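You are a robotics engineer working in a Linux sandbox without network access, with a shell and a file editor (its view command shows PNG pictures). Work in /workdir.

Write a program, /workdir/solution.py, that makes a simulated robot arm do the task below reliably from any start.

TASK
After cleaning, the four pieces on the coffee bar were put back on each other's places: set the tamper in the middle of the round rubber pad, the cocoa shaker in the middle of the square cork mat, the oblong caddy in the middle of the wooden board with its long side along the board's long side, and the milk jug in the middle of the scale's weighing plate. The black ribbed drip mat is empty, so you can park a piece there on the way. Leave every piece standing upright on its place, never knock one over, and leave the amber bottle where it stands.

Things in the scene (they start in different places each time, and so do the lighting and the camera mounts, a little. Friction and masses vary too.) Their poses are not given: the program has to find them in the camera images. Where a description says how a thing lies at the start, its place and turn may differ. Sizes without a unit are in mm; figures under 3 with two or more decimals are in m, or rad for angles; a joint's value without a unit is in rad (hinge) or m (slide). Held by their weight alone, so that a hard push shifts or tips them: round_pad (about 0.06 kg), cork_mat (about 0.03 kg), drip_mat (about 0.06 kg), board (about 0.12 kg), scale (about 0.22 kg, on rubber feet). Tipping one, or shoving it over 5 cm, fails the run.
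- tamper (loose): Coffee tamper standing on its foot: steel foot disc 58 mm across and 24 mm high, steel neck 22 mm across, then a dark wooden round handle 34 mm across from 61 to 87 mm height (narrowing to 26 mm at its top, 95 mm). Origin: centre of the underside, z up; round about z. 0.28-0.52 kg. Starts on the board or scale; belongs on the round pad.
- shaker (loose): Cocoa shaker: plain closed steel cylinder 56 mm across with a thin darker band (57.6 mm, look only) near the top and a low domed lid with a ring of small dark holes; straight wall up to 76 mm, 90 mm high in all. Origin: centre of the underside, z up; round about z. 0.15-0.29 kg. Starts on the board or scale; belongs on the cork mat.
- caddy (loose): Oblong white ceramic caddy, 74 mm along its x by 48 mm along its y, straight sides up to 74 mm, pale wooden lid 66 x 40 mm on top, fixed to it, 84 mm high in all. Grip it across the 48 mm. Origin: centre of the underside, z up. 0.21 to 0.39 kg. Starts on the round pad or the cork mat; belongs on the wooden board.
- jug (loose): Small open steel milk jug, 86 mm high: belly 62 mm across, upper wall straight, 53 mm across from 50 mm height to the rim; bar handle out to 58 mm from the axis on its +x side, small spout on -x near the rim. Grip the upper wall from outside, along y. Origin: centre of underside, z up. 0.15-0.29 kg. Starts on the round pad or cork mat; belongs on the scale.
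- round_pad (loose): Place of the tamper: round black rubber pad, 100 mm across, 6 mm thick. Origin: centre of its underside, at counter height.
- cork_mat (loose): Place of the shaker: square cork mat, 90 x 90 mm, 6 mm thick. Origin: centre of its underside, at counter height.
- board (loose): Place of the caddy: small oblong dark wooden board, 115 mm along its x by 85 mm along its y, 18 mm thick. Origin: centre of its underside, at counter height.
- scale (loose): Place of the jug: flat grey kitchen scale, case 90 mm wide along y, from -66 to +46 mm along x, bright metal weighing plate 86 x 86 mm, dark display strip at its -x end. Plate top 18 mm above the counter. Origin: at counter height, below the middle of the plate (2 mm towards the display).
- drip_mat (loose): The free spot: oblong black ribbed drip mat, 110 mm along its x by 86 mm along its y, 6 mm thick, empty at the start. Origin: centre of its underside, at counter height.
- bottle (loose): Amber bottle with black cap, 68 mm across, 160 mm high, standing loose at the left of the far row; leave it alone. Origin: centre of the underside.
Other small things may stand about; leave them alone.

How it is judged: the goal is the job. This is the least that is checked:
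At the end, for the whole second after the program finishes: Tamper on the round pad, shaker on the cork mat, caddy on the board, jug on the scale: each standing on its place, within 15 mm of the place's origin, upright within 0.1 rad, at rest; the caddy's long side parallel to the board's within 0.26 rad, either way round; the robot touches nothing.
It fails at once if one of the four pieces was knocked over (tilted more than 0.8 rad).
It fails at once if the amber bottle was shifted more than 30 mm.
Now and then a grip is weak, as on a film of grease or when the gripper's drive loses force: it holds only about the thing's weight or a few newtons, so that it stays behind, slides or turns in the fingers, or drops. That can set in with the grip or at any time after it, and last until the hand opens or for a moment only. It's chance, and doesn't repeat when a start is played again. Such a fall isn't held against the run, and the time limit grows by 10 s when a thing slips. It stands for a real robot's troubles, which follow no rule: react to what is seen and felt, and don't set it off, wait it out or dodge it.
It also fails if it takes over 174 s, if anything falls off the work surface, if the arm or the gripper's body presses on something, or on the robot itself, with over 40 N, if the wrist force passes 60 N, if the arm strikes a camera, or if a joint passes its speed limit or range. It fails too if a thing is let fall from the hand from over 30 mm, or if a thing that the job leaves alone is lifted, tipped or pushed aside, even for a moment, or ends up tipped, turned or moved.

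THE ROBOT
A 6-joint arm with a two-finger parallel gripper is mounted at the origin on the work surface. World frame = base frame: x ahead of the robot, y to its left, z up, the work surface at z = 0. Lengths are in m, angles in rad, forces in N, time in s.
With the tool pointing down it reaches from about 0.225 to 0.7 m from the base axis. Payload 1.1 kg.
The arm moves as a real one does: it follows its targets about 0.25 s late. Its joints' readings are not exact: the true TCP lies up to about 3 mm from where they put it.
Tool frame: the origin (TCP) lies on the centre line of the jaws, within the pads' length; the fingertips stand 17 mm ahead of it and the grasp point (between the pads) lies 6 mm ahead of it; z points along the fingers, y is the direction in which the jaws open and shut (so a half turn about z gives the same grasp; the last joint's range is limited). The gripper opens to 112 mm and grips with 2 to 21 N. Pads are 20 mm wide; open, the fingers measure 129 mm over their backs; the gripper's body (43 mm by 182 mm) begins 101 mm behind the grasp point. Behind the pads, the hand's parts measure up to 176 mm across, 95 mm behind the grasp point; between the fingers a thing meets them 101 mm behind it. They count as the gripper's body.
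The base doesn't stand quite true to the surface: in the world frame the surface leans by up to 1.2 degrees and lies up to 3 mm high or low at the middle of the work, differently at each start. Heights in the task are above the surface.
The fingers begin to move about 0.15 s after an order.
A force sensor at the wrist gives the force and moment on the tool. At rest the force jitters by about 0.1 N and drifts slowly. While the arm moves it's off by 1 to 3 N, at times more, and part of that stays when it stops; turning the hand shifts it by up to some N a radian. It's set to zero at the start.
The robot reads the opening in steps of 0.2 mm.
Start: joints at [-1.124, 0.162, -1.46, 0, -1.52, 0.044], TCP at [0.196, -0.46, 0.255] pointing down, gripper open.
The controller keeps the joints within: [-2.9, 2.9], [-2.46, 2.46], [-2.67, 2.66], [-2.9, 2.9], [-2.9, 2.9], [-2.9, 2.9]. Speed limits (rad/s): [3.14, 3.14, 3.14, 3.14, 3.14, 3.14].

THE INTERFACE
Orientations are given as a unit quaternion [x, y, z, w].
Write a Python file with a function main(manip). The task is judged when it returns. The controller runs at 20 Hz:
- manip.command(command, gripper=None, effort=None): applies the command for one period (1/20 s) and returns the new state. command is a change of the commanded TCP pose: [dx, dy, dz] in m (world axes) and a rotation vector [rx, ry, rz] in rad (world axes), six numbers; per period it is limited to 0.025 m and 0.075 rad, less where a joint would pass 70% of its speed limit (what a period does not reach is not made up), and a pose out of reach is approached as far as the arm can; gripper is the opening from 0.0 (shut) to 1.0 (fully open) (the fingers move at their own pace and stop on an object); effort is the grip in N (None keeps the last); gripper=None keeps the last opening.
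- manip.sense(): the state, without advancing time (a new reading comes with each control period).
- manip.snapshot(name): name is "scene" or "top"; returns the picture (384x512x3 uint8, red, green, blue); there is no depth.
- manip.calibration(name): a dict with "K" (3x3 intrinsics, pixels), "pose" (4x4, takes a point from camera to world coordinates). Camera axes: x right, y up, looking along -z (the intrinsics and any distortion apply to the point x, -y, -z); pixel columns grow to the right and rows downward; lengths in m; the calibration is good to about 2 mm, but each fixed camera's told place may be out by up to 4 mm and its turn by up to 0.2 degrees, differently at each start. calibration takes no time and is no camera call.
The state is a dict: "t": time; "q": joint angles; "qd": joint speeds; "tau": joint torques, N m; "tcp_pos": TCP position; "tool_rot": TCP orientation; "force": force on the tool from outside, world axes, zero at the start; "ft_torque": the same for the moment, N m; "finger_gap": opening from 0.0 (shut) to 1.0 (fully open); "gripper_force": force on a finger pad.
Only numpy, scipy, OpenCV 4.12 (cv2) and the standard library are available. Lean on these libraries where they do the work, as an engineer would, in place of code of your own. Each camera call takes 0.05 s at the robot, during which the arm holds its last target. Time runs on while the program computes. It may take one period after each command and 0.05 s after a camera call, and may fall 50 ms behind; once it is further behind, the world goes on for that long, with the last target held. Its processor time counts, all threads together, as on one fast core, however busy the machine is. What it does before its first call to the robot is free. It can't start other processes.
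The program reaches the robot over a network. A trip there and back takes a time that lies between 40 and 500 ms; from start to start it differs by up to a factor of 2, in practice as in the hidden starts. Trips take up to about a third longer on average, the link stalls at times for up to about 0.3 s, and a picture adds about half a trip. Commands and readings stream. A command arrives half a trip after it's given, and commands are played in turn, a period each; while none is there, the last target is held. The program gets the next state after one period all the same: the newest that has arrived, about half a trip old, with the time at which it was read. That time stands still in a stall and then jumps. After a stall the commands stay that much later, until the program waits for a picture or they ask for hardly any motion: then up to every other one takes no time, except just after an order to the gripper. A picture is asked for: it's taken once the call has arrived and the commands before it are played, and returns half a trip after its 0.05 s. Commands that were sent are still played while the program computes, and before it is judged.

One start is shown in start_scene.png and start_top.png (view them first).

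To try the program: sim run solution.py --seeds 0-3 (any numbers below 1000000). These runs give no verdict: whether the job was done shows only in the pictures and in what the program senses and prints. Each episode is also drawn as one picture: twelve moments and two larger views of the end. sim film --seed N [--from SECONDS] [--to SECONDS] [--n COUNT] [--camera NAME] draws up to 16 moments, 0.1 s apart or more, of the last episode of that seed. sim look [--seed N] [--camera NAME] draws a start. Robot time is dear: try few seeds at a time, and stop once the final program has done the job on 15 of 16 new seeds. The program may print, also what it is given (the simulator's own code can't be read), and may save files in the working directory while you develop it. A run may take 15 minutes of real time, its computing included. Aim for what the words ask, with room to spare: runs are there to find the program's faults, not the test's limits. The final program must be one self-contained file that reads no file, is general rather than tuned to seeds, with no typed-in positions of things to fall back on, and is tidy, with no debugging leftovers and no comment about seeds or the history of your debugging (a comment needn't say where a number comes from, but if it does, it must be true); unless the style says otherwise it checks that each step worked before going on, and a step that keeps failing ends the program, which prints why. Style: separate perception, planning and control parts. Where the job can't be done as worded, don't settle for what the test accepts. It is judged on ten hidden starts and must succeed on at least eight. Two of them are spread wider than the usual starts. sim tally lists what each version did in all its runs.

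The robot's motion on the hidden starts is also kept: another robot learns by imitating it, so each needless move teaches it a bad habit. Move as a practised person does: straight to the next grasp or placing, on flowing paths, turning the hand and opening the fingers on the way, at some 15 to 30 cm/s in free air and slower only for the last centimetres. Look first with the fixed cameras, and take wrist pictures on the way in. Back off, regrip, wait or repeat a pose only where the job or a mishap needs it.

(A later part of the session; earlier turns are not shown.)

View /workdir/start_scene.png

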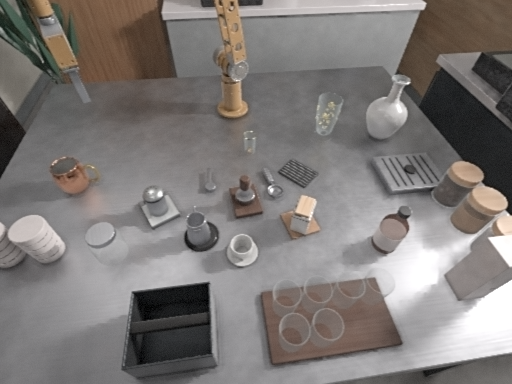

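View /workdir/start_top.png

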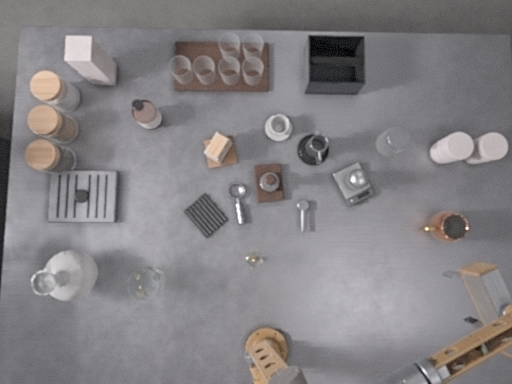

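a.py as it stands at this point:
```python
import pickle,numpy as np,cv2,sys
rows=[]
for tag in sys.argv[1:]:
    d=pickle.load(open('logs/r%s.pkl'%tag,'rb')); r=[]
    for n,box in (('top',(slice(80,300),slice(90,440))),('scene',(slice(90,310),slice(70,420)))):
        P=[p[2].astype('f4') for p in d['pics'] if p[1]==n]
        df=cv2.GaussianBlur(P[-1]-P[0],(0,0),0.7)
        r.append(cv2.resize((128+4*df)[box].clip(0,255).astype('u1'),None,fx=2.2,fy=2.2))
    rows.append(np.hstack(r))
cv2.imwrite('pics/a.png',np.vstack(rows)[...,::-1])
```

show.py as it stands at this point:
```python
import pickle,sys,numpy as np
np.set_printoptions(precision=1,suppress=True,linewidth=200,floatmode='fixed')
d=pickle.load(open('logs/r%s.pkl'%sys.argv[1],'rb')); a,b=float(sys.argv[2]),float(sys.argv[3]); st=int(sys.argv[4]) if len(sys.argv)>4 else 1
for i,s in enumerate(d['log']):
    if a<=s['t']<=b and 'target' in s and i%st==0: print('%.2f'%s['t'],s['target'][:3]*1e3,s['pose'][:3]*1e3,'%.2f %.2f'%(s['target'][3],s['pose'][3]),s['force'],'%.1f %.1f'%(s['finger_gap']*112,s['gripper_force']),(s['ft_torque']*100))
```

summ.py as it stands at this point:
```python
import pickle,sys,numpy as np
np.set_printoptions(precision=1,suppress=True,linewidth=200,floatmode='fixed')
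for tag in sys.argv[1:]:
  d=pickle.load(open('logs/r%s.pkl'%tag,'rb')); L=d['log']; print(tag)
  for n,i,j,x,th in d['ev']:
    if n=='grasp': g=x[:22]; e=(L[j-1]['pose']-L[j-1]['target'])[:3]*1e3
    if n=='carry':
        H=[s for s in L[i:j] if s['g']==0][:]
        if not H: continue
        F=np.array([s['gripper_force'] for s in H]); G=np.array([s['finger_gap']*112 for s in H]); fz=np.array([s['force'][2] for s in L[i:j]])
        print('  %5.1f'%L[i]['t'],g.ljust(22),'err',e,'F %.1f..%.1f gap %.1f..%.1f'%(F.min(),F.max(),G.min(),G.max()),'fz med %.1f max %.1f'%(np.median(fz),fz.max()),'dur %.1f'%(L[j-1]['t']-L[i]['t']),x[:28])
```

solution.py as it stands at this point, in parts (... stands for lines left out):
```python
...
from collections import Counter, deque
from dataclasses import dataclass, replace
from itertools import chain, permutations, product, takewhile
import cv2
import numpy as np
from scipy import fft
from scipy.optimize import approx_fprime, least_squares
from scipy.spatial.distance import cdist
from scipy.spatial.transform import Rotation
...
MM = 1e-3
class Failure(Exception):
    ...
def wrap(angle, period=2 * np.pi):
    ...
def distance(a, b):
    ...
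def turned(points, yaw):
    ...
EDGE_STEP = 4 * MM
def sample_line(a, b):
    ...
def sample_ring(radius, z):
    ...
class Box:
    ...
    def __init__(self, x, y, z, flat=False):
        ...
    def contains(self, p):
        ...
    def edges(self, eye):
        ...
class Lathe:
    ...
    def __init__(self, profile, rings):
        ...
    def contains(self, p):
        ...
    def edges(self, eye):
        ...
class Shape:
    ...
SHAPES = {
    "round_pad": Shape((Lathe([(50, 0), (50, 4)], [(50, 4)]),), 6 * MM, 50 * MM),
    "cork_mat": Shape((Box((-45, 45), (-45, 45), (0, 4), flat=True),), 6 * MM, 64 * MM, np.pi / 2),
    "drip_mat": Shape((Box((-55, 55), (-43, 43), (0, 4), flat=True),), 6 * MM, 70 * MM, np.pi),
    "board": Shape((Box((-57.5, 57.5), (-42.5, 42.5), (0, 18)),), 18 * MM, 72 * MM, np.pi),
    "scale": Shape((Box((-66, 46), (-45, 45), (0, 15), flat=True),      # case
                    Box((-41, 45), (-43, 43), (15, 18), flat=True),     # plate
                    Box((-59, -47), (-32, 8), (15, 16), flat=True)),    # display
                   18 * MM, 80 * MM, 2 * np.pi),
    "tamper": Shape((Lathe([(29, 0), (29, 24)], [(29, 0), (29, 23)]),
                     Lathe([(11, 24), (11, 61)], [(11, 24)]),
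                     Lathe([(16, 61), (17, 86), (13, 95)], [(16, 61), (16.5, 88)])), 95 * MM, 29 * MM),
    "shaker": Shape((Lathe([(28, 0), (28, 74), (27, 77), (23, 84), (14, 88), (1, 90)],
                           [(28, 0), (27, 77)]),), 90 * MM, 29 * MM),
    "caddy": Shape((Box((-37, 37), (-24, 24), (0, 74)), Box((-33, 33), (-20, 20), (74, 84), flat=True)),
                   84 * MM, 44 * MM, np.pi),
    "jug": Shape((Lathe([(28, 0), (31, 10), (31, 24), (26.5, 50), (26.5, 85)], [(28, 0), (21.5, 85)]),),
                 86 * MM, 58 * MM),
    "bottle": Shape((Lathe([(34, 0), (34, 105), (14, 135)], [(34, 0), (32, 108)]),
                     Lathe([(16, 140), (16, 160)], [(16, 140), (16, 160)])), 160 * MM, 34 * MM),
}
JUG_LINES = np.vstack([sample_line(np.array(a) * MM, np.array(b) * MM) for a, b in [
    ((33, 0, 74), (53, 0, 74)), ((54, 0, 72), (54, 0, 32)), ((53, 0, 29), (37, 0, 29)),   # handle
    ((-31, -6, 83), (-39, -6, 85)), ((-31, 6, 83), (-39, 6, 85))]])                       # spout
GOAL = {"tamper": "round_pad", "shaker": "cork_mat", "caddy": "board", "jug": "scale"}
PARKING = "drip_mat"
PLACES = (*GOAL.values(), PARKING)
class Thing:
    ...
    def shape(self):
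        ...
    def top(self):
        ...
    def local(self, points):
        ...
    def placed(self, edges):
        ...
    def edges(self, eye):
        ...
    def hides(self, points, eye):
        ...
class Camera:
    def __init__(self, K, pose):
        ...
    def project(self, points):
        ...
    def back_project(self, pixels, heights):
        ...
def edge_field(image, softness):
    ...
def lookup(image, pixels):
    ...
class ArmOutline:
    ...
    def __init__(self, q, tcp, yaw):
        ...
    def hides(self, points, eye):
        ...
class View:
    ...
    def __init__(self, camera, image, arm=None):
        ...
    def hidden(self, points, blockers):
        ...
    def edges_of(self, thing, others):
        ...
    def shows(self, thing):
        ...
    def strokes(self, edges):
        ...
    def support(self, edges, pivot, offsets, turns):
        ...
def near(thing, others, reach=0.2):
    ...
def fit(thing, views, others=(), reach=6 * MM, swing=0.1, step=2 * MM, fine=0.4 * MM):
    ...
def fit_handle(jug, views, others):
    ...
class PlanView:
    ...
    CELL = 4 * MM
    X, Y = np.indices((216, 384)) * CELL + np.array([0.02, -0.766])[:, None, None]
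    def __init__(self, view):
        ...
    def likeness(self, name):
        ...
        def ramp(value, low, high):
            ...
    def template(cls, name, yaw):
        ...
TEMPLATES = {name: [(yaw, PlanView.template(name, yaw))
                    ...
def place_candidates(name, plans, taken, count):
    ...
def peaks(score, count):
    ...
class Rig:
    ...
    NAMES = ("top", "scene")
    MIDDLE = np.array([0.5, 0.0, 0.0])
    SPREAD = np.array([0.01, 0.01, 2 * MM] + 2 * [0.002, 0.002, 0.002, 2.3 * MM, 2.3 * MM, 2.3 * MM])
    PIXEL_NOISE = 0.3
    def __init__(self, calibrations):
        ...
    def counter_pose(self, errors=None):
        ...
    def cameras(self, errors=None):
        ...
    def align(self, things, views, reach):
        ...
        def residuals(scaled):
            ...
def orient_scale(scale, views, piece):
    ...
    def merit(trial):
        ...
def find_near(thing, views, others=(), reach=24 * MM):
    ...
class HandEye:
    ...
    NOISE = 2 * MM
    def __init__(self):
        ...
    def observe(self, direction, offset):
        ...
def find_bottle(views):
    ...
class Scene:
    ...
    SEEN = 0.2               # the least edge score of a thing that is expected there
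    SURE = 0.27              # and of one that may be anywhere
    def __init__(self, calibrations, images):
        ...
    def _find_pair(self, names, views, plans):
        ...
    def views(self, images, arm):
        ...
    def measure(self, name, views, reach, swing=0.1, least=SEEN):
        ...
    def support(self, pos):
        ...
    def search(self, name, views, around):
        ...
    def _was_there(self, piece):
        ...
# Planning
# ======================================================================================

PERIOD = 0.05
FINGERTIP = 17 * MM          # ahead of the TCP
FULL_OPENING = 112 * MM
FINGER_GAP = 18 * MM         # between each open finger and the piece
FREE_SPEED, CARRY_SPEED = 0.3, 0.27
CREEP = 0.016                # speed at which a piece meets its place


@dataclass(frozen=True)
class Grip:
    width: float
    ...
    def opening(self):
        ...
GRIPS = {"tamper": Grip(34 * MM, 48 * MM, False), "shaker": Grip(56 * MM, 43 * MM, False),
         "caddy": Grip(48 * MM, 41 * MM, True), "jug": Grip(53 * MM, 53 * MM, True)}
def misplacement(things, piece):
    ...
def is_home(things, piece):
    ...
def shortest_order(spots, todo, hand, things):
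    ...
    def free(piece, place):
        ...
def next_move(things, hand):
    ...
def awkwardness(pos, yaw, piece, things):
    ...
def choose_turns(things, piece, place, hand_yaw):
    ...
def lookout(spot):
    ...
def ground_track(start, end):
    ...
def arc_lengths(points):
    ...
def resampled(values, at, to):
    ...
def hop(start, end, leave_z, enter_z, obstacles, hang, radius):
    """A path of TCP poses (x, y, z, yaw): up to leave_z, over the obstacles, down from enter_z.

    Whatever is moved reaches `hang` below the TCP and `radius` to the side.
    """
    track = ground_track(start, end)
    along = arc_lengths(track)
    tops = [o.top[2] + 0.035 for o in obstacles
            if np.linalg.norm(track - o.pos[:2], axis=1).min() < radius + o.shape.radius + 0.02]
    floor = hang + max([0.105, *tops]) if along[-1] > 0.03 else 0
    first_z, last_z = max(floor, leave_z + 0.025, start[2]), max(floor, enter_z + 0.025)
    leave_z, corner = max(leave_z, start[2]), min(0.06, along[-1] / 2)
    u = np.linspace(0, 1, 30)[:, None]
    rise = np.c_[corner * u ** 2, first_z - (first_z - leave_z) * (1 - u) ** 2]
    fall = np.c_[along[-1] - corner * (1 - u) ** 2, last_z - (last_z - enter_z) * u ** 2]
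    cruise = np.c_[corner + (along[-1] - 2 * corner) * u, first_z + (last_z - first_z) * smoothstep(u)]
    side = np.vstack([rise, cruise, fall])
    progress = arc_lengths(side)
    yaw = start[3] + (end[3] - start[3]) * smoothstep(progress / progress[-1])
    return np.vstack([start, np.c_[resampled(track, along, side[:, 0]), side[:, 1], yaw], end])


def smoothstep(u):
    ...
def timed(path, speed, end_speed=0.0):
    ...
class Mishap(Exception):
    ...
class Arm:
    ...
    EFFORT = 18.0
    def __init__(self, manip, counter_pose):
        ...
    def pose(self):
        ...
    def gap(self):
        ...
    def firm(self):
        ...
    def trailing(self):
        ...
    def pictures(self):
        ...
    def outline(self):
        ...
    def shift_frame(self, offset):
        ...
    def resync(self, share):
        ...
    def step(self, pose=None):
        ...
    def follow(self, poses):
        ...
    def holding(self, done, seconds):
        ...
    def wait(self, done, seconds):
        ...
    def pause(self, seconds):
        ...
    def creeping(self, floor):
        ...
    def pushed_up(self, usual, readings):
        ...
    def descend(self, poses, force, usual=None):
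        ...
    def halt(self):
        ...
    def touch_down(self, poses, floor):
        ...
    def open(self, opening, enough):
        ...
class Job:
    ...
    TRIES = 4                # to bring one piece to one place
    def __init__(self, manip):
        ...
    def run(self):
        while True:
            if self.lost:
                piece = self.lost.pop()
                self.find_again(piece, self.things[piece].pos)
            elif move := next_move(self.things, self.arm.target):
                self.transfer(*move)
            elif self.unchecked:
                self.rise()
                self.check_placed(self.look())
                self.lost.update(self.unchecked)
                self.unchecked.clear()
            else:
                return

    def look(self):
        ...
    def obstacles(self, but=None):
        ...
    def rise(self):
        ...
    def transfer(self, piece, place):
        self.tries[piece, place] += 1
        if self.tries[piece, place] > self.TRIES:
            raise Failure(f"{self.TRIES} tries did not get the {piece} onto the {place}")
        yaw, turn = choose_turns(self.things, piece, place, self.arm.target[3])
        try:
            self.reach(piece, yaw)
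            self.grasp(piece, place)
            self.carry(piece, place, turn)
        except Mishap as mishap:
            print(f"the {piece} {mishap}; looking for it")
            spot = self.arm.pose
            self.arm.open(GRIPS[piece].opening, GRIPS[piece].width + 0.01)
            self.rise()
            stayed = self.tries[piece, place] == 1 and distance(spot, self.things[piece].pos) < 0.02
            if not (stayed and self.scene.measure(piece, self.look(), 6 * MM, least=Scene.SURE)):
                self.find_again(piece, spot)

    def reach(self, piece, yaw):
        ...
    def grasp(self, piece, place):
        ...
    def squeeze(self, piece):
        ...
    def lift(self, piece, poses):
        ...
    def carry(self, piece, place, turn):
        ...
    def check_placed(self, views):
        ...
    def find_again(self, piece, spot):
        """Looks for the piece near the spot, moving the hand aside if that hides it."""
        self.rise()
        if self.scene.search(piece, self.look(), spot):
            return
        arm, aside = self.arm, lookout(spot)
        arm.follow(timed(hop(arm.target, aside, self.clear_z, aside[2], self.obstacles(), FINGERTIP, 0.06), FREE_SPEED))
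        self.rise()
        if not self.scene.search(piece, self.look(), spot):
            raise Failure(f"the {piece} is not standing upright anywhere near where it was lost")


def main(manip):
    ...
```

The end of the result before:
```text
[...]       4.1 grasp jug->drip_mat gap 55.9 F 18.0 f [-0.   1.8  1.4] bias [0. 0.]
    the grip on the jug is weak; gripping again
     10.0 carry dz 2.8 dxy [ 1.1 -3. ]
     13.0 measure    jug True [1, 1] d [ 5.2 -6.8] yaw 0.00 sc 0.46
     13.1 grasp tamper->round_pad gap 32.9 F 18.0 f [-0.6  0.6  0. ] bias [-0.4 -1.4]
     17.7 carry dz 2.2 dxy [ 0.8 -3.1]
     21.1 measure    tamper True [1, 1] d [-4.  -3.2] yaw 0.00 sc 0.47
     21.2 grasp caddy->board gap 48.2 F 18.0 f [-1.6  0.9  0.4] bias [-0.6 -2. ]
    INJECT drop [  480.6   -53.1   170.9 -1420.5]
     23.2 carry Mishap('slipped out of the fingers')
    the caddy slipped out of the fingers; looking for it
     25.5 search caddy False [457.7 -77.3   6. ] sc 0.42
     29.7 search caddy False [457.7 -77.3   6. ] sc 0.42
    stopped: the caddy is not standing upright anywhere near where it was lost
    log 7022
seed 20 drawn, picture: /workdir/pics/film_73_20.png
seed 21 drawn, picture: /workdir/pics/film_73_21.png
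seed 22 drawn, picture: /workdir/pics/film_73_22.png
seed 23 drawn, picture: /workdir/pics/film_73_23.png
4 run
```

```bash
cd /workdir; cat > a.py <<'E'
import pickle,numpy as np,cv2,sys
rows=[]
for tag in sys.argv[1:]:
    d=pickle.load(open('logs/r%s.pkl'%tag,'rb')); r=[]
    for n,box in (('top',(slice(80,280),slice(90,440))),('scene',(slice(110,310),slice(70,420)))):
        P=[p[2] for p in d['pics'] if p[1]==n]
        r.append(cv2.resize(P[-1][box],None,fx=2.4,fy=2.4,interpolation=cv2.INTER_CUBIC))
    rows.append(np.hstack(r))
cv2.imwrite('pics/a.png',np.vstack(rows)[...,::-1])
E
python3 a.py 1907 2707 5565 7022; python3 show.py 5565 4.3 6.0 | cut -c1-120; python3 show.py 1907 21.9 23.0 | cut -c1-120
```

View /workdir/pics/a.png

```text
4.42 [ 356.0 -292.5   83.0] [ 357.5 -294.2   87.8] -0.80 -0.80 [-0.6 -1.0 -0.1] 33.3 18.0 [-21.9  15.0  -1.8]
4.48 [ 357.5 -294.2   88.5] [ 357.6 -294.0   87.8] -0.80 -0.80 [ 0.1 -0.1  0.1] 33.3 18.0 [-3.0  1.5 -0.7]
4.52 [ 357.5 -294.2   89.3] [ 357.6 -294.0   87.8] -0.80 -0.80 [0.4 0.3 0.5] 33.3 18.0 [ 5.8 -4.8  0.8]
4.58 [ 357.5 -294.2   90.4] [ 357.6 -294.0   87.8] -0.80 -0.80 [0.2 0.1 0.3] 33.3 18.0 [ 3.3 -4.1 -1.2]
4.63 [ 357.5 -294.2   92.3] [ 357.6 -294.0   87.8] -0.80 -0.80 [0.5 0.0 0.5] 33.3 18.0 [-0.2 -2.2 -0.5]
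4.68 [ 357.5 -294.2   95.0] [ 357.6 -294.0   87.8] -0.80 -0.80 [ 0.1 -0.2  0.5] 33.3 18.0 [ 0.3  0.1 -1.7]
4.69 [ 357.5 -294.2   98.6] [ 357.6 -294.0   87.8] -0.80 -0.80 [ 0.1 -0.1  0.4] 33.3 18.0 [ 1.5 -1.1 -0.6]
4.69 [ 357.5 -294.2  103.6] [ 357.6 -294.0   87.8] -0.80 -0.80 [ 0.1 -0.1  0.4] 33.3 18.0 [ 1.5 -1.1 -0.6]
4.69 [ 357.5 -294.2  110.1] [ 357.6 -294.0   87.8] -0.80 -0.80 [ 0.1 -0.1  0.4] 33.3 18.0 [ 1.5 -1.1 -0.6]
4.69 [ 357.5 -294.2  118.4] [ 357.6 -294.0   87.8] -0.80 -0.80 [ 0.1 -0.1  0.4] 33.3 18.0 [ 1.5 -1.1 -0.6]
4.69 [ 357.5 -294.2  128.4] [ 357.6 -294.0   87.8] -0.80 -0.80 [ 0.1 -0.1  0.4] 33.3 18.0 [ 1.5 -1.1 -0.6]
4.97 [ 357.5 -294.2  139.3] [ 357.1 -293.6   87.8] -0.80 -0.80 [ 1.3 -0.3 -0.6] 33.3 18.0 [-10.7 -18.6  -0.4]
5.03 [ 358.6 -293.6  148.9] [ 356.3 -293.1   87.8] -0.80 -0.80 [ 0.9 -0.5 -1.8] 33.3 18.0 [ -5.1 -14.8  -0.7]
5.08 [ 361.9 -291.8  157.0] [ 355.9 -292.9   87.9] -0.80 -0.80 [ 0.7 -0.4 -2.5] 33.8 2.0 [ -3.8 -13.7  -0.8]
5.12 [ 367.5 -288.8  163.6] [ 355.3 -292.6   87.9] -0.80 -0.80 [ 0.1  0.0 -3.8] 33.8 2.0 [ 0.2 -6.6 -0.3]
5.18 [ 375.7 -284.3  168.8] [ 354.4 -292.0   88.4] -0.80 -0.80 [-0.7 -0.0 -5.2] 33.8 2.0 [-1.5  1.3  0.1]
5.22 [ 386.0 -278.7  172.3] [ 354.1 -291.7   89.5] -0.80 -0.80 [ 0.2 -0.0 -4.9] 33.8 2.0 [ 4.0 -2.9 -1.4]
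5.28 [ 397.5 -272.4  174.2] [ 353.8 -291.6   93.2] -0.80 -0.79 [-0.2 -0.7 -4.8] 33.8 2.0 [-0.8 -0.5 -2.1]
5.31 [ 409.2 -266.1  174.8] [ 353.9 -291.7   95.2] -0.80 -0.79 [-0.2  0.2 -4.9] 33.6 2.0 [ 4.4  3.5 -1.4]
5.38 [ 420.9 -259.7  174.8] [ 354.7 -292.4  101.7] -0.80 -0.79 [ 0.9 -0.7 -4.5] 33.6 2.0 [4.1 1.4 0.7]
5.41 [ 432.6 -253.4  174.8] [ 355.2 -292.7  105.8] -0.80 -0.80 [-0.0 -0.7 -4.0] 33.6 2.0 [ 3.6  1.0 -0.6]
5.46 [ 444.2 -247.0  174.8] [ 355.7 -293.2  113.0] -0.80 -0.80 [ 0.7  0.2 -4.2] 33.3 2.0 [ 4.3 -0.3 -0.2]
5.53 [ 455.9 -240.7  174.8] [ 356.5 -293.6  125.0] -0.80 -0.80 [-0.7 -0.1 -1.9] 30.2 2.0 [-3.6 17.8 -0.7]
5.58 [ 467.6 -234.3  174.8] [ 358.2 -293.9  132.9] -0.80 -0.80 [-0.1  0.1  0.2] 21.1 0.0 [ 1.3  2.3 -0.1]
5.62 [ 467.6 -234.3  174.8] [ 361.0 -293.8  140.8] -0.80 -0.80 [-0.2 -0.4  1.2] 10.1 0.0 [-2.0 -0.8 -0.3]
5.67 [ 467.6 -234.3  174.8] [ 365.4 -292.1  150.2] -0.80 -0.80 [-1.1 -0.3 -0.2] 2.9 0.0 [-2.0  4.1  0.3]
5.72 [ 467.6 -234.3  174.8] [ 370.5 -289.6  157.0] -0.80 -0.80 [ 0.1 -0.7 -0.5] 1.0 0.0 [-1.5  1.0 -1.0]
5.77 [ 467.6 -234.3  174.8] [ 375.9 -286.7  162.5] -0.80 -0.80 [-1.1 -0.2  1.2] 0.5 0.0 [0.3 4.8 0.6]
5.82 [ 467.6 -234.3  174.8] [ 383.8 -282.8  167.8] -0.80 -0.80 [ 0.0 -1.2  0.9] 0.5 0.0 [-0.0  3.8 -1.5]
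5.88 [ 467.6 -234.3  174.8] [ 394.1 -277.3  172.1] -0.80 -0.80 [ 0.4 -1.3  1.8] 0.5 0.0 [ 0.4  4.0 -1.3]
5.93 [ 467.6 -234.3  174.8] [ 405.4 -271.2  175.0] -0.80 -0.80 [-0.1 -1.1  0.4] 0.5 0.0 [ 1.6  2.4 -0.1]
5.97 [ 467.6 -234.3  174.8] [ 414.0 -266.6  176.5] -0.80 -0.80 [-0.6 -0.1  0.2] 0.5 0.0 [ 0.8  1.6 -1.8]
21.91 [ 475.4 -289.9  197.0] [ 463.6 -353.0  160.7] 0.10 0.10 [-1.9 -1.8  0.2] 55.9 18.0 [-4.8  2.4 -0.4]
21.96 [ 478.0 -276.8  197.0] [ 465.0 -346.8  169.4] 0.10 0.10 [-1.0 -1.9 -0.8] 55.9 18.0 [-4.9  1.9 -1.0]
22.00 [ 480.6 -263.7  197.0] [ 466.2 -340.3  175.5] 0.10 0.10 [-1.2 -2.7 -0.1] 55.9 18.0 [-6.0  4.0 -1.5]
22.06 [ 483.3 -250.6  197.0] [ 468.7 -329.5  183.2] 0.10 0.10 [-0.3  0.0  0.5] 55.9 18.0 [-2.2  4.0  0.4]
22.09 [ 485.9 -237.5  197.0] [ 470.6 -323.0  186.9] 0.10 0.10 [ 0.8 -0.8 -0.1] 55.9 18.0 [-1.6  3.6 -0.3]
22.14 [ 488.6 -224.4  197.0] [ 473.8 -312.5  190.7] 0.10 0.10 [-0.3  0.2 -0.6] 55.9 18.0 [-2.3  3.8 -1.3]
22.21 [ 491.2 -211.3  197.0] [ 477.6 -297.1  193.9] 0.10 0.10 [-0.1 -1.0 -0.3] 55.9 18.0 [0.3 2.1 1.4]
22.25 [ 493.8 -198.2  197.0] [ 479.5 -286.8  195.2] 0.10 0.10 [-0.2 -0.6 -0.7] 55.9 18.0 [-0.3  1.7  1.4]
22.31 [ 496.5 -185.1  197.0] [ 482.3 -272.1  196.4] 0.10 0.10 [ 1.3  0.0 -1.8] 56.1 5.6 [ 1.4  3.1 -2.0]
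22.35 [ 499.1 -172.0  197.0] [ 484.3 -261.5  197.5] 0.10 0.10 [-0.1 -1.2  0.5] 58.8 0.0 [ 1.7  2.5 -1.2]
22.38 [ 501.7 -158.9  197.0] [ 485.9 -252.9  198.3] 0.10 0.10 [ 0.4 -0.8  1.1] 62.1 0.0 [ 0.1  1.2 -1.2]
22.46 [ 504.4 -145.8  197.0] [ 489.6 -233.5  199.3] 0.10 0.10 [ 0.3 -0.3  0.8] 71.5 0.0 [0.7 2.5 0.3]
22.50 [ 507.0 -132.7  197.0] [ 491.6 -222.6  199.5] 0.10 0.10 [ 0.8 -0.7  1.4] 77.0 0.0 [-0.2  0.8  0.3]
22.56 [ 509.7 -119.6  197.0] [ 494.7 -207.4  199.8] 0.10 0.10 [0.4 0.3 1.8] 77.5 0.0 [-0.5  1.3  1.0]
22.59 [ 512.3 -106.5  197.0] [ 496.5 -198.7  199.8] 0.10 0.10 [0.8 0.4 2.4] 74.6 0.0 [ 0.3 -0.3 -1.6]
22.64 [514.9 -93.4 197.0] [ 499.1 -185.7  199.9] 0.10 0.10 [ 0.4  0.6 -0.2] 69.1 0.0 [0.4 2.1 0.9]
22.70 [517.6 -80.3 197.0] [ 502.2 -170.5  200.0] 0.10 0.10 [-0.1 -0.2 -0.5] 61.6 0.0 [-1.0  1.6  1.4]
22.75 [520.2 -67.2 197.0] [ 504.9 -157.4  200.0] 0.10 0.10 [-0.7 -0.6 -0.8] 54.9 0.0 [-0.4  0.8 -1.2]
22.80 [522.8 -54.1 197.0] [ 507.5 -144.3  200.0] 0.10 0.10 [ 1.0 -0.3 -0.0] 48.2 0.0 [-0.7  1.5 -0.4]
22.84 [525.5 -41.0 197.0] [ 509.7 -133.5  200.1] 0.10 0.10 [-0.2  0.2  1.2] 42.7 0.0 [ 2.7  0.7 -0.1]
22.91 [525.5 -41.0 197.0] [ 513.2 -116.0  200.1] 0.10 0.10 [ 0.1 -0.3  0.1] 33.6 0.0 [ 0.3 -0.0 -0.3]
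22.96 [525.5 -41.0 197.0] [ 515.9 -103.0  200.1] 0.10 0.10 [0.8 0.2 0.3] 26.9 0.0 [0.2 0.2 1.1]
```

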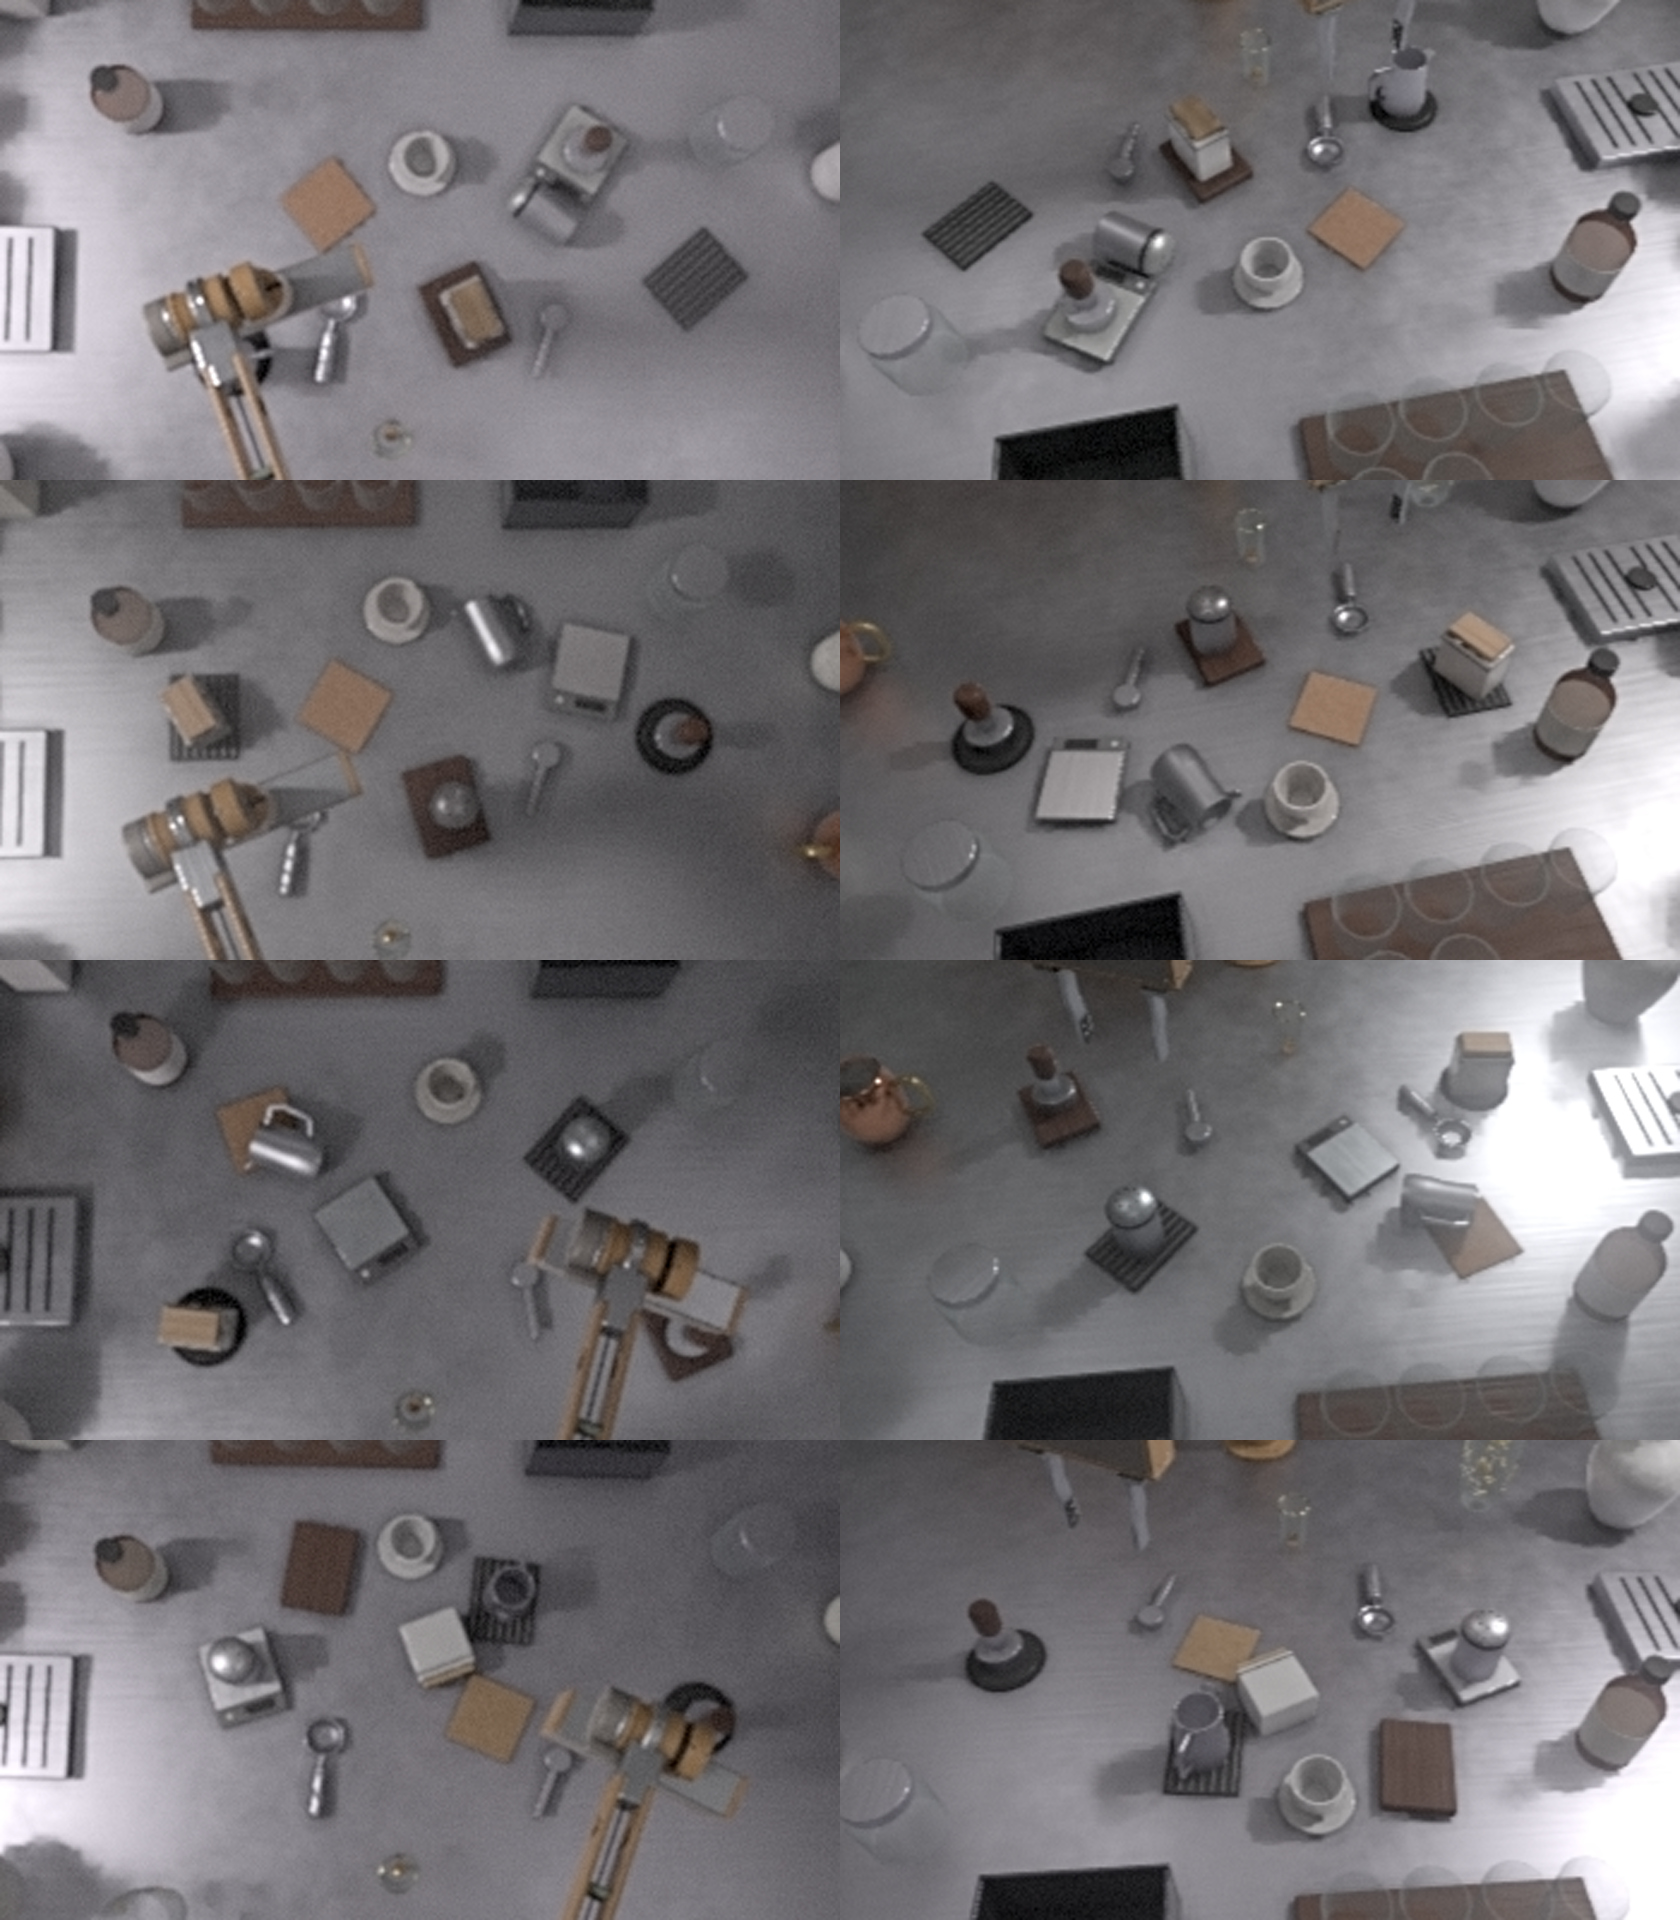

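```bash
cd /workdir; python3 - <<'E'
s=open('solution.py').read()
def rep(a,b):
    global s
    assert s.count(a)==1,(a,s.count(a)); s=s.replace(a,b)
rep("max([0.105, *tops])","max([CLUTTER_CLEARANCE, *tops])")
rep("FREE_SPEED, CARRY","CLUTTER_CLEARANCE = 0.085    # clears cups and spoons, yet keeps a fall short\nFREE_SPEED, CARRY")
rep("max(floor, leave_z + 0.025, start[2]), max(floor, enter_z + 0.025)","max(floor, leave_z + 0.022, start[2]), max(floor, enter_z + 0.022)")
rep('''        self.rise()
        if self.scene.search(piece, self.look(), spot):
            return
        arm, aside = self.arm, lookout(spot)
''','''        arm, aside = self.arm, lookout(spot)
''')
rep('"""Looks for the piece near the spot, moving the hand aside if that hides it."""','"""Moves the hand out of both cameras\' way and looks for the piece near the spot."""')
rep('''            self.rise()
            stayed = self.tries[piece, place] == 1 and distance(spot, self.things[piece].pos) < 0.02
            if not (stayed and self.scene.measure(piece, self.look(), 6 * MM, least=Scene.SURE)):
                self.find_again(piece, spot)
''','''            if self.tries[piece, place] == 1 and distance(spot, self.things[piece].pos) < 0.02:
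                self.rise()
                if self.scene.measure(piece, self.look(), 6 * MM, least=Scene.SURE):
                    return      # it only stayed behind
            self.find_again(piece, spot)
''')
open('solution.py','w').write(s)
E
cat solution.py wrap.py > dev.py; sim run dev.py --seeds 30-37 > out.txt;  grep -v -e "measure .* True" -e "grasp .*F 1[78]" -e drawn -e printed -e "carry dz -\?[0-4]\." out.txt; python3 summ.py $(awk '/ log /{print $2}' out.txt) | cut -c1-150; sim tally | tail -2
```

```text
seed 30: ran (39.63 s, 0.97 s of it while the program computed)
  peaks (forces smoothed over 0.04 s; joint_speed as a share of its limit): {'wrist_N': 12.31, 'joint_speed': 0.3}
      1.4 __init__ boar 0.49 drip 0.60 roun 0.69 cork 0.37 jug 0.55 cadd 0.47 scal 0.43 tamp 0.46 shak 0.35 bott 0.33
     11.5 measure    cork_mat None [0, 0] d [0. 0.] yaw 0.00 sc 0.37
    done; off the middle by: tamper 0.8 mm, shaker 1.1 mm, caddy 0.8 mm, jug 1.4 mm
    log 9991
seed 31: ran (47.14 s, 0.58 s of it while the program computed)
  peaks (forces smoothed over 0.04 s; joint_speed as a share of its limit): {'wrist_N': 14.8, 'joint_speed': 0.5}
      1.1 __init__ boar 0.53 drip 0.59 roun 0.66 cork 0.40 jug 0.50 cadd 0.35 scal 0.46 shak 0.50 tamp 0.32 bott 0.43
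     27.7 measure    drip_mat None [0, 0] d [0. 0.] yaw 0.00 sc 0.59
    done; off the middle by: tamper 2.0 mm, shaker 3.4 mm, caddy 2.0 mm, jug 0.8 mm
    log 0010
seed 32: ran (50.76 s, 0.72 s of it while the program computed)
  peaks (forces smoothed over 0.04 s; joint_speed as a share of its limit): {'wrist_N': 14.86, 'joint_speed': 0.34}
      1.1 __init__ boar 0.55 drip 0.67 roun 0.67 cork 0.35 cadd 0.55 jug 0.45 scal 0.55 tamp 0.51 shak 0.42 bott 0.41
    done; off the middle by: tamper 2.9 mm, shaker 2.9 mm, caddy 1.4 mm, jug 2.3 mm
    log 8151
seed 33: ran (46.64 s, 0.81 s of it while the program computed)
  peaks (forces smoothed over 0.04 s; joint_speed as a share of its limit): {'wrist_N': 14.0, 'joint_speed': 0.52}
      1.2 __init__ boar 0.50 drip 0.62 roun 0.72 cork 0.34 jug 0.56 cadd 0.44 scal 0.50 shak 0.42 tamp 0.33 bott 0.41
     15.8 carry dz 7.7 dxy [ 0.8 -0.8]
    done; off the middle by: tamper 0.8 mm, shaker 2.2 mm, caddy 1.4 mm, jug 1.7 mm
    log 0197
seed 34: ran (40.48 s, 0.56 s of it while the program computed)
  peaks (forces smoothed over 0.04 s; joint_speed as a share of its limit): {'wrist_N': 16.73, 'joint_speed': 0.38}
      1.0 __init__ boar 0.51 drip 0.60 roun 0.63 cork 0.43 cadd 0.56 jug 0.52 scal 0.54 shak 0.49 tamp 0.38 bott 0.36
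     19.6 measure    caddy None [0, 0] d [0. 0.] yaw 0.00 sc 0.00
     19.6 measure    round_pad None [0, 0] d [0. 0.] yaw 0.00 sc 0.63
    done; off the middle by: tamper 1.4 mm, shaker 5.7 mm, caddy 4.1 mm, jug 4.0 mm
    log 3318
seed 35: ran (40.92 s, 0.5 s of it while the program computed)
  peaks (forces smoothed over 0.04 s; joint_speed as a share of its limit): {'wrist_N': 14.95, 'joint_speed': 0.37}
      0.8 __init__ boar 0.50 drip 0.49 roun 0.60 cork 0.37 cadd 0.47 jug 0.52 scal 0.52 shak 0.52 tamp 0.37 bott 0.33
    the grip on the shaker is weak; gripping again
    done; off the middle by: tamper 2.3 mm, shaker 2.2 mm, caddy 3.0 mm, jug 2.2 mm
    log 5255
seed 36: ran (46.14 s, 0.77 s of it while the program computed)
  peaks (forces smoothed over 0.04 s; joint_speed as a share of its limit): {'wrist_N': 13.19, 'joint_speed': 0.35}
      1.1 __init__ boar 0.54 drip 0.52 roun 0.69 cork 0.37 jug 0.50 cadd 0.44 scal 0.51 shak 0.52 tamp 0.35 bott 0.36
     24.5 measure    jug None [0, 0] d [0. 0.] yaw 0.00 sc 0.00
     31.9 measure    shaker None [0, 0] d [0. 0.] yaw 0.00 sc 0.00
    done; off the middle by: tamper 1.2 mm, shaker 6.3 mm, caddy 2.0 mm, jug 1.2 mm
    log 3097
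seed 37: ran (50.71 s, 0.67 s of it while the program computed)
  peaks (forces smoothed over 0.04 s; joint_speed as a share of its limit): {'wrist_N': 12.04, 'joint_speed': 0.41}
      1.1 __init__ boar 0.52 drip 0.47 roun 0.65 cork 0.48 cadd 0.48 jug 0.47 scal 0.53 tamp 0.45 shak 0.45 bott 0.34
      9.0 carry dz 5.1 dxy [2.  0.3]
     20.5 measure    round_pad None [0, 0] d [0. 0.] yaw 0.00 sc 0.65
    the grip on the jug is weak; gripping again
    done; off the middle by: tamper 1.4 mm, shaker 1.4 mm, caddy 1.4 mm, jug 1.2 mm
    log 4187
8 run
9991
    5.1 caddy->drip_mat gap 48 err [-1.3 -2.3  3.2] F 17.8..17.9 gap 48.5..48.5 fz med -2.7 max 9.5 dur 3.4 dz 2.4 dxy [-0.6 -0.2]
   11.7 shaker->cork_mat gap 5 err [0.0 0.3 0.2] F 18.0..18.0 gap 55.9..55.9 fz med -1.7 max 12.2 dur 3.8 dz -2.0 dxy [1.9 0. ]
   18.5 jug->scale gap 55.6 F  err [ 0.3 -0.3  0.1] F 17.9..18.1 gap 55.6..55.6 fz med -1.7 max 8.7 dur 3.3 dz -0.2 dxy [0.3 0.7]
   25.4 tamper->round_pad gap  err [ 0.0  0.2 -0.0] F 18.0..18.0 gap 33.1..33.1 fz med -3.1 max 8.9 dur 3.4 dz -0.5 dxy [2.2 0.8]
   32.3 caddy->board gap 48.2  err [ 0.2  0.1 -0.0] F 17.9..17.9 gap 48.2..48.2 fz med -2.7 max 8.8 dur 4.5 dz 3.5 dxy [0.3 0.6]
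0010
    4.3 shaker->drip_mat gap 5 err [-1.2 -1.8  3.2] F 18.0..18.0 gap 55.9..55.9 fz med -1.4 max 12.7 dur 4.2 dz 3.5 dxy [-1.3 -0.5]
   11.9 caddy->board gap 48.2  err [-0.9 -0.8  0.1] F 17.8..17.9 gap 48.2..48.2 fz med -2.8 max 9.5 dur 5.2 dz -0.1 dxy [-0.4  0.1]
   20.6 shaker->cork_mat gap 5 err [ 0.3  0.4 -0.0] F 18.0..18.0 gap 55.9..55.9 fz med -1.4 max 14.2 dur 3.7 dz -0.4 dxy [0.3 0.7]
   27.8 tamper->drip_mat gap 3 err [ 0.2  0.3 -0.0] F 18.0..18.0 gap 33.1..33.3 fz med -3.8 max 12.5 dur 3.4 dz 0.6 dxy [0.4 0.6]
   34.2 jug->scale gap 55.9 F  err [-0.2  0.9  0.1] F 17.9..18.1 gap 55.9..55.9 fz med -2.5 max 9.6 dur 3.4 dz 1.7 dxy [ 0.8 -0.1]
   40.6 tamper->round_pad gap  err [ 0.3  0.7 -0.1] F 18.0..18.0 gap 33.3..33.3 fz med -3.7 max 12.4 dur 3.4 dz 1.4 dxy [ 1.5 -1.3]
8151
    4.1 jug->drip_mat gap 55.6 err [-2.1 -0.2  0.5] F 17.9..18.1 gap 55.6..55.6 fz med -1.7 max 15.1 dur 5.2 dz 2.5 dxy [-0.5  1.3]
   12.9 shaker->cork_mat gap 5 err [-0.9 -1.1  0.2] F 18.0..18.0 gap 55.9..55.9 fz med -2.5 max 9.0 dur 3.6 dz -1.9 dxy [ 0.7 -0.1]
   20.8 jug->scale gap 55.9 F  err [ 0.6  0.4 -0.2] F 17.9..18.2 gap 55.9..55.9 fz med -1.7 max 11.3 dur 4.1 dz -0.4 dxy [1.  0.6]
   27.8 caddy->drip_mat gap 48 err [1.0 0.8 0.2] F 17.7..17.9 gap 48.2..48.2 fz med -2.6 max 10.5 dur 3.7 dz -0.8 dxy [0.1 1.3]
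   35.6 tamper->round_pad gap  err [ 0.1  0.7 -0.1] F 18.0..18.0 gap 33.1..33.1 fz med -3.7 max 5.9 dur 4.0 dz 0.7 dxy [0.8 1.9]
   42.8 caddy->board gap 48.2  err [ 0.0 -0.3 -0.2] F 17.9..17.9 gap 48.2..48.2 fz med -2.8 max 8.8 dur 5.1 dz -0.3 dxy [1.3 0.6]
0197
    4.2 caddy->drip_mat gap 48 err [0.7 0.2 0.6] F 18.0..18.0 gap 48.0..48.0 fz med -2.5 max 10.3 dur 3.6 dz 0.1 dxy [1.5 0.8]
   11.2 shaker->cork_mat gap 5 err [-0.7  0.3  0.0] F 18.0..18.0 gap 55.9..55.9 fz med -2.4 max 9.5 dur 4.6 dz 7.7 dxy [ 0.8 -0.8]
   18.8 caddy->board gap 48.0  err [ 0.8 -0.3 -0.1] F 18.0..18.0 gap 48.0..48.0 fz med -2.5 max 7.1 dur 4.1 dz -0.1 dxy [0.2 0.4]
   25.9 jug->drip_mat gap 55.9 err [ 0.9  1.0 -0.1] F 18.0..18.2 gap 55.9..55.9 fz med -1.5 max 12.4 dur 4.6 dz -0.3 dxy [ 0.5 -0.7]
   33.8 tamper->round_pad gap  err [-0.3  0.1 -0.2] F 18.0..18.0 gap 33.1..33.1 fz med -2.4 max 12.5 dur 3.4 dz -0.8 dxy [0.6 0.3]
   40.5 jug->scale gap 55.9 F  err [-0.1  0.2  0.2] F 18.0..18.2 gap 55.9..55.9 fz med -1.3 max 12.5 dur 3.4 dz 0.5 dxy [ 0.4 -0.1]
3318
    4.1 shaker->drip_mat gap 5 err [ 0.9 -0.6  4.8] F 18.0..18.0 gap 55.9..55.9 fz med -1.5 max 7.9 dur 5.3 dz 3.0 dxy [1.9 0. ]
   13.2 caddy->board gap 48.0  err [0.3 1.0 0.1] F 18.0..18.0 gap 48.0..48.0 fz med -2.9 max 16.1 dur 3.5 dz 0.6 dxy [-0.4 -1.2]
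   19.8 tamper->round_pad gap  err [-0.3 -0.8  0.1] F 18.0..18.0 gap 33.1..33.1 fz med -4.0 max 7.8 dur 3.1 dz -0.6 dxy [ 2.8 -1. ]
   26.3 jug->scale gap 55.2 F  err [-0.2 -0.6  0.2] F 18.0..18.2 gap 55.2..55.2 fz med -1.5 max 9.2 dur 4.0 dz 1.8 dxy [1.1 0.1]
   34.3 shaker->cork_mat gap 5 err [-0.1 -0.3  0.0] F 18.0..18.0 gap 55.9..55.9 fz med -1.3 max 9.5 dur 3.3 dz 0.2 dxy [-0.1 -0.8]
5255
    4.2 tamper->drip_mat gap 3 err [ 1.9 -1.3  3.6] F 18.0..18.0 gap 33.3..33.3 fz med -3.3 max 7.5 dur 3.2 dz 4.6 dxy [ 0.3 -3.2]
   11.2 jug->scale gap 55.9 F  err [-2.6 -0.8 -0.0] F 17.9..18.2 gap 55.9..55.9 fz med -1.9 max 13.6 dur 4.2 dz 0.1 dxy [-1.9 -2.3]
   18.6 shaker->cork_mat gap 5 err [-1.0 -0.4 -0.3] F 0.0..18.4 gap 55.9..71.0 fz med -0.4 max 6.8 dur 5.2 dz -1.2 dxy [-0.2 -0.4]
   27.3 caddy->board gap 48.2  err [-1.0  0.4 -0.0] F 17.9..17.9 gap 48.2..48.2 fz med -3.1 max 10.2 dur 3.6 dz 1.2 dxy [1.6 0. ]
   34.5 tamper->round_pad gap  err [-0.2  0.1 -0.1] F 18.0..18.0 gap 33.1..33.1 fz med -3.7 max 6.0 dur 3.6 dz 0.3 dxy [ 1.1 -1. ]
3097
    4.8 jug->drip_mat gap 55.2 err [ 1.1 -0.8  3.5] F 17.9..18.1 gap 55.2..55.2 fz med -2.4 max 8.4 dur 3.2 dz 3.1 dxy [ 2.6 -0.7]
   11.5 tamper->round_pad gap  err [0.0 1.4 0.5] F 17.9..18.0 gap 32.9..33.1 fz med -3.7 max 10.4 dur 3.6 dz -1.2 dxy [1.9 0.7]
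   17.8 jug->scale gap 55.4 F  err [-0.1 -0.6 -0.3] F 17.9..18.2 gap 55.4..55.4 fz med -2.6 max 9.4 dur 4.0 dz 1.7 dxy [1.4 0.1]
   24.8 shaker->drip_mat gap 5 err [-0.2 -0.0 -0.1] F 18.0..18.0 gap 55.9..55.9 fz med -2.0 max 12.9 dur 4.3 dz 0.6 dxy [ 0.6 -1. ]
   32.1 caddy->board gap 48.2  err [ 0.1 -0.9 -0.1] F 17.9..17.9 gap 48.2..48.2 fz med -3.0 max 7.2 dur 3.6 dz 1.0 dxy [ 0.8 -0.7]
   39.2 shaker->cork_mat gap 5 err [-0.0 -0.6 -0.1] F 18.0..18.0 gap 55.9..55.9 fz med -2.0 max 9.7 dur 3.9 dz -2.3 dxy [ 1.3 -0.8]
4187
    4.5 tamper->drip_mat gap 3 err [ 0.7 -1.4  4.8] F 18.0..18.0 gap 33.3..33.3 fz med -2.9 max 7.9 dur 4.4 dz 5.1 dxy [2.  0.3]
   12.2 caddy->board gap 48.2  err [ 0.2  0.3 -0.0] F 17.9..17.9 gap 48.2..48.2 fz med -3.1 max 9.0 dur 4.6 dz -1.0 dxy [ 2.5 -0.8]
   20.6 tamper->round_pad gap  err [-0.0  0.6  0.1] F 18.0..18.0 gap 33.1..33.1 fz med -3.0 max 9.4 dur 3.5 dz 0.7 dxy [1.  1.1]
   27.3 jug->drip_mat gap 55.6 err [ 0.3  0.3 -0.0] F 18.0..18.1 gap 55.6..55.6 fz med -1.2 max 7.5 dur 3.5 dz -0.1 dxy [1.6 0.2]
   34.5 shaker->cork_mat gap 5 err [-0.1 -0.7  0.3] F 18.0..18.0 gap 55.9..55.9 fz med -1.4 max 12.0 dur 3.9 dz 0.4 dxy [1.5 0.4]
   41.4 jug->scale gap 55.6 F  err [-0.0  0.4  0.1] F 0.0..18.7 gap 54.0..67.9 fz med -0.5 max 9.5 dur 6.3 dz -1.4 dxy [ 1.4 -0.5]
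version 9, dev.py: 8 runs, on seeds 30-37; peak wrist force 17 N, highest fall 0 mm, largest shift of a thing to be left alone 1 mm
The program as it stands hasn't run.
```

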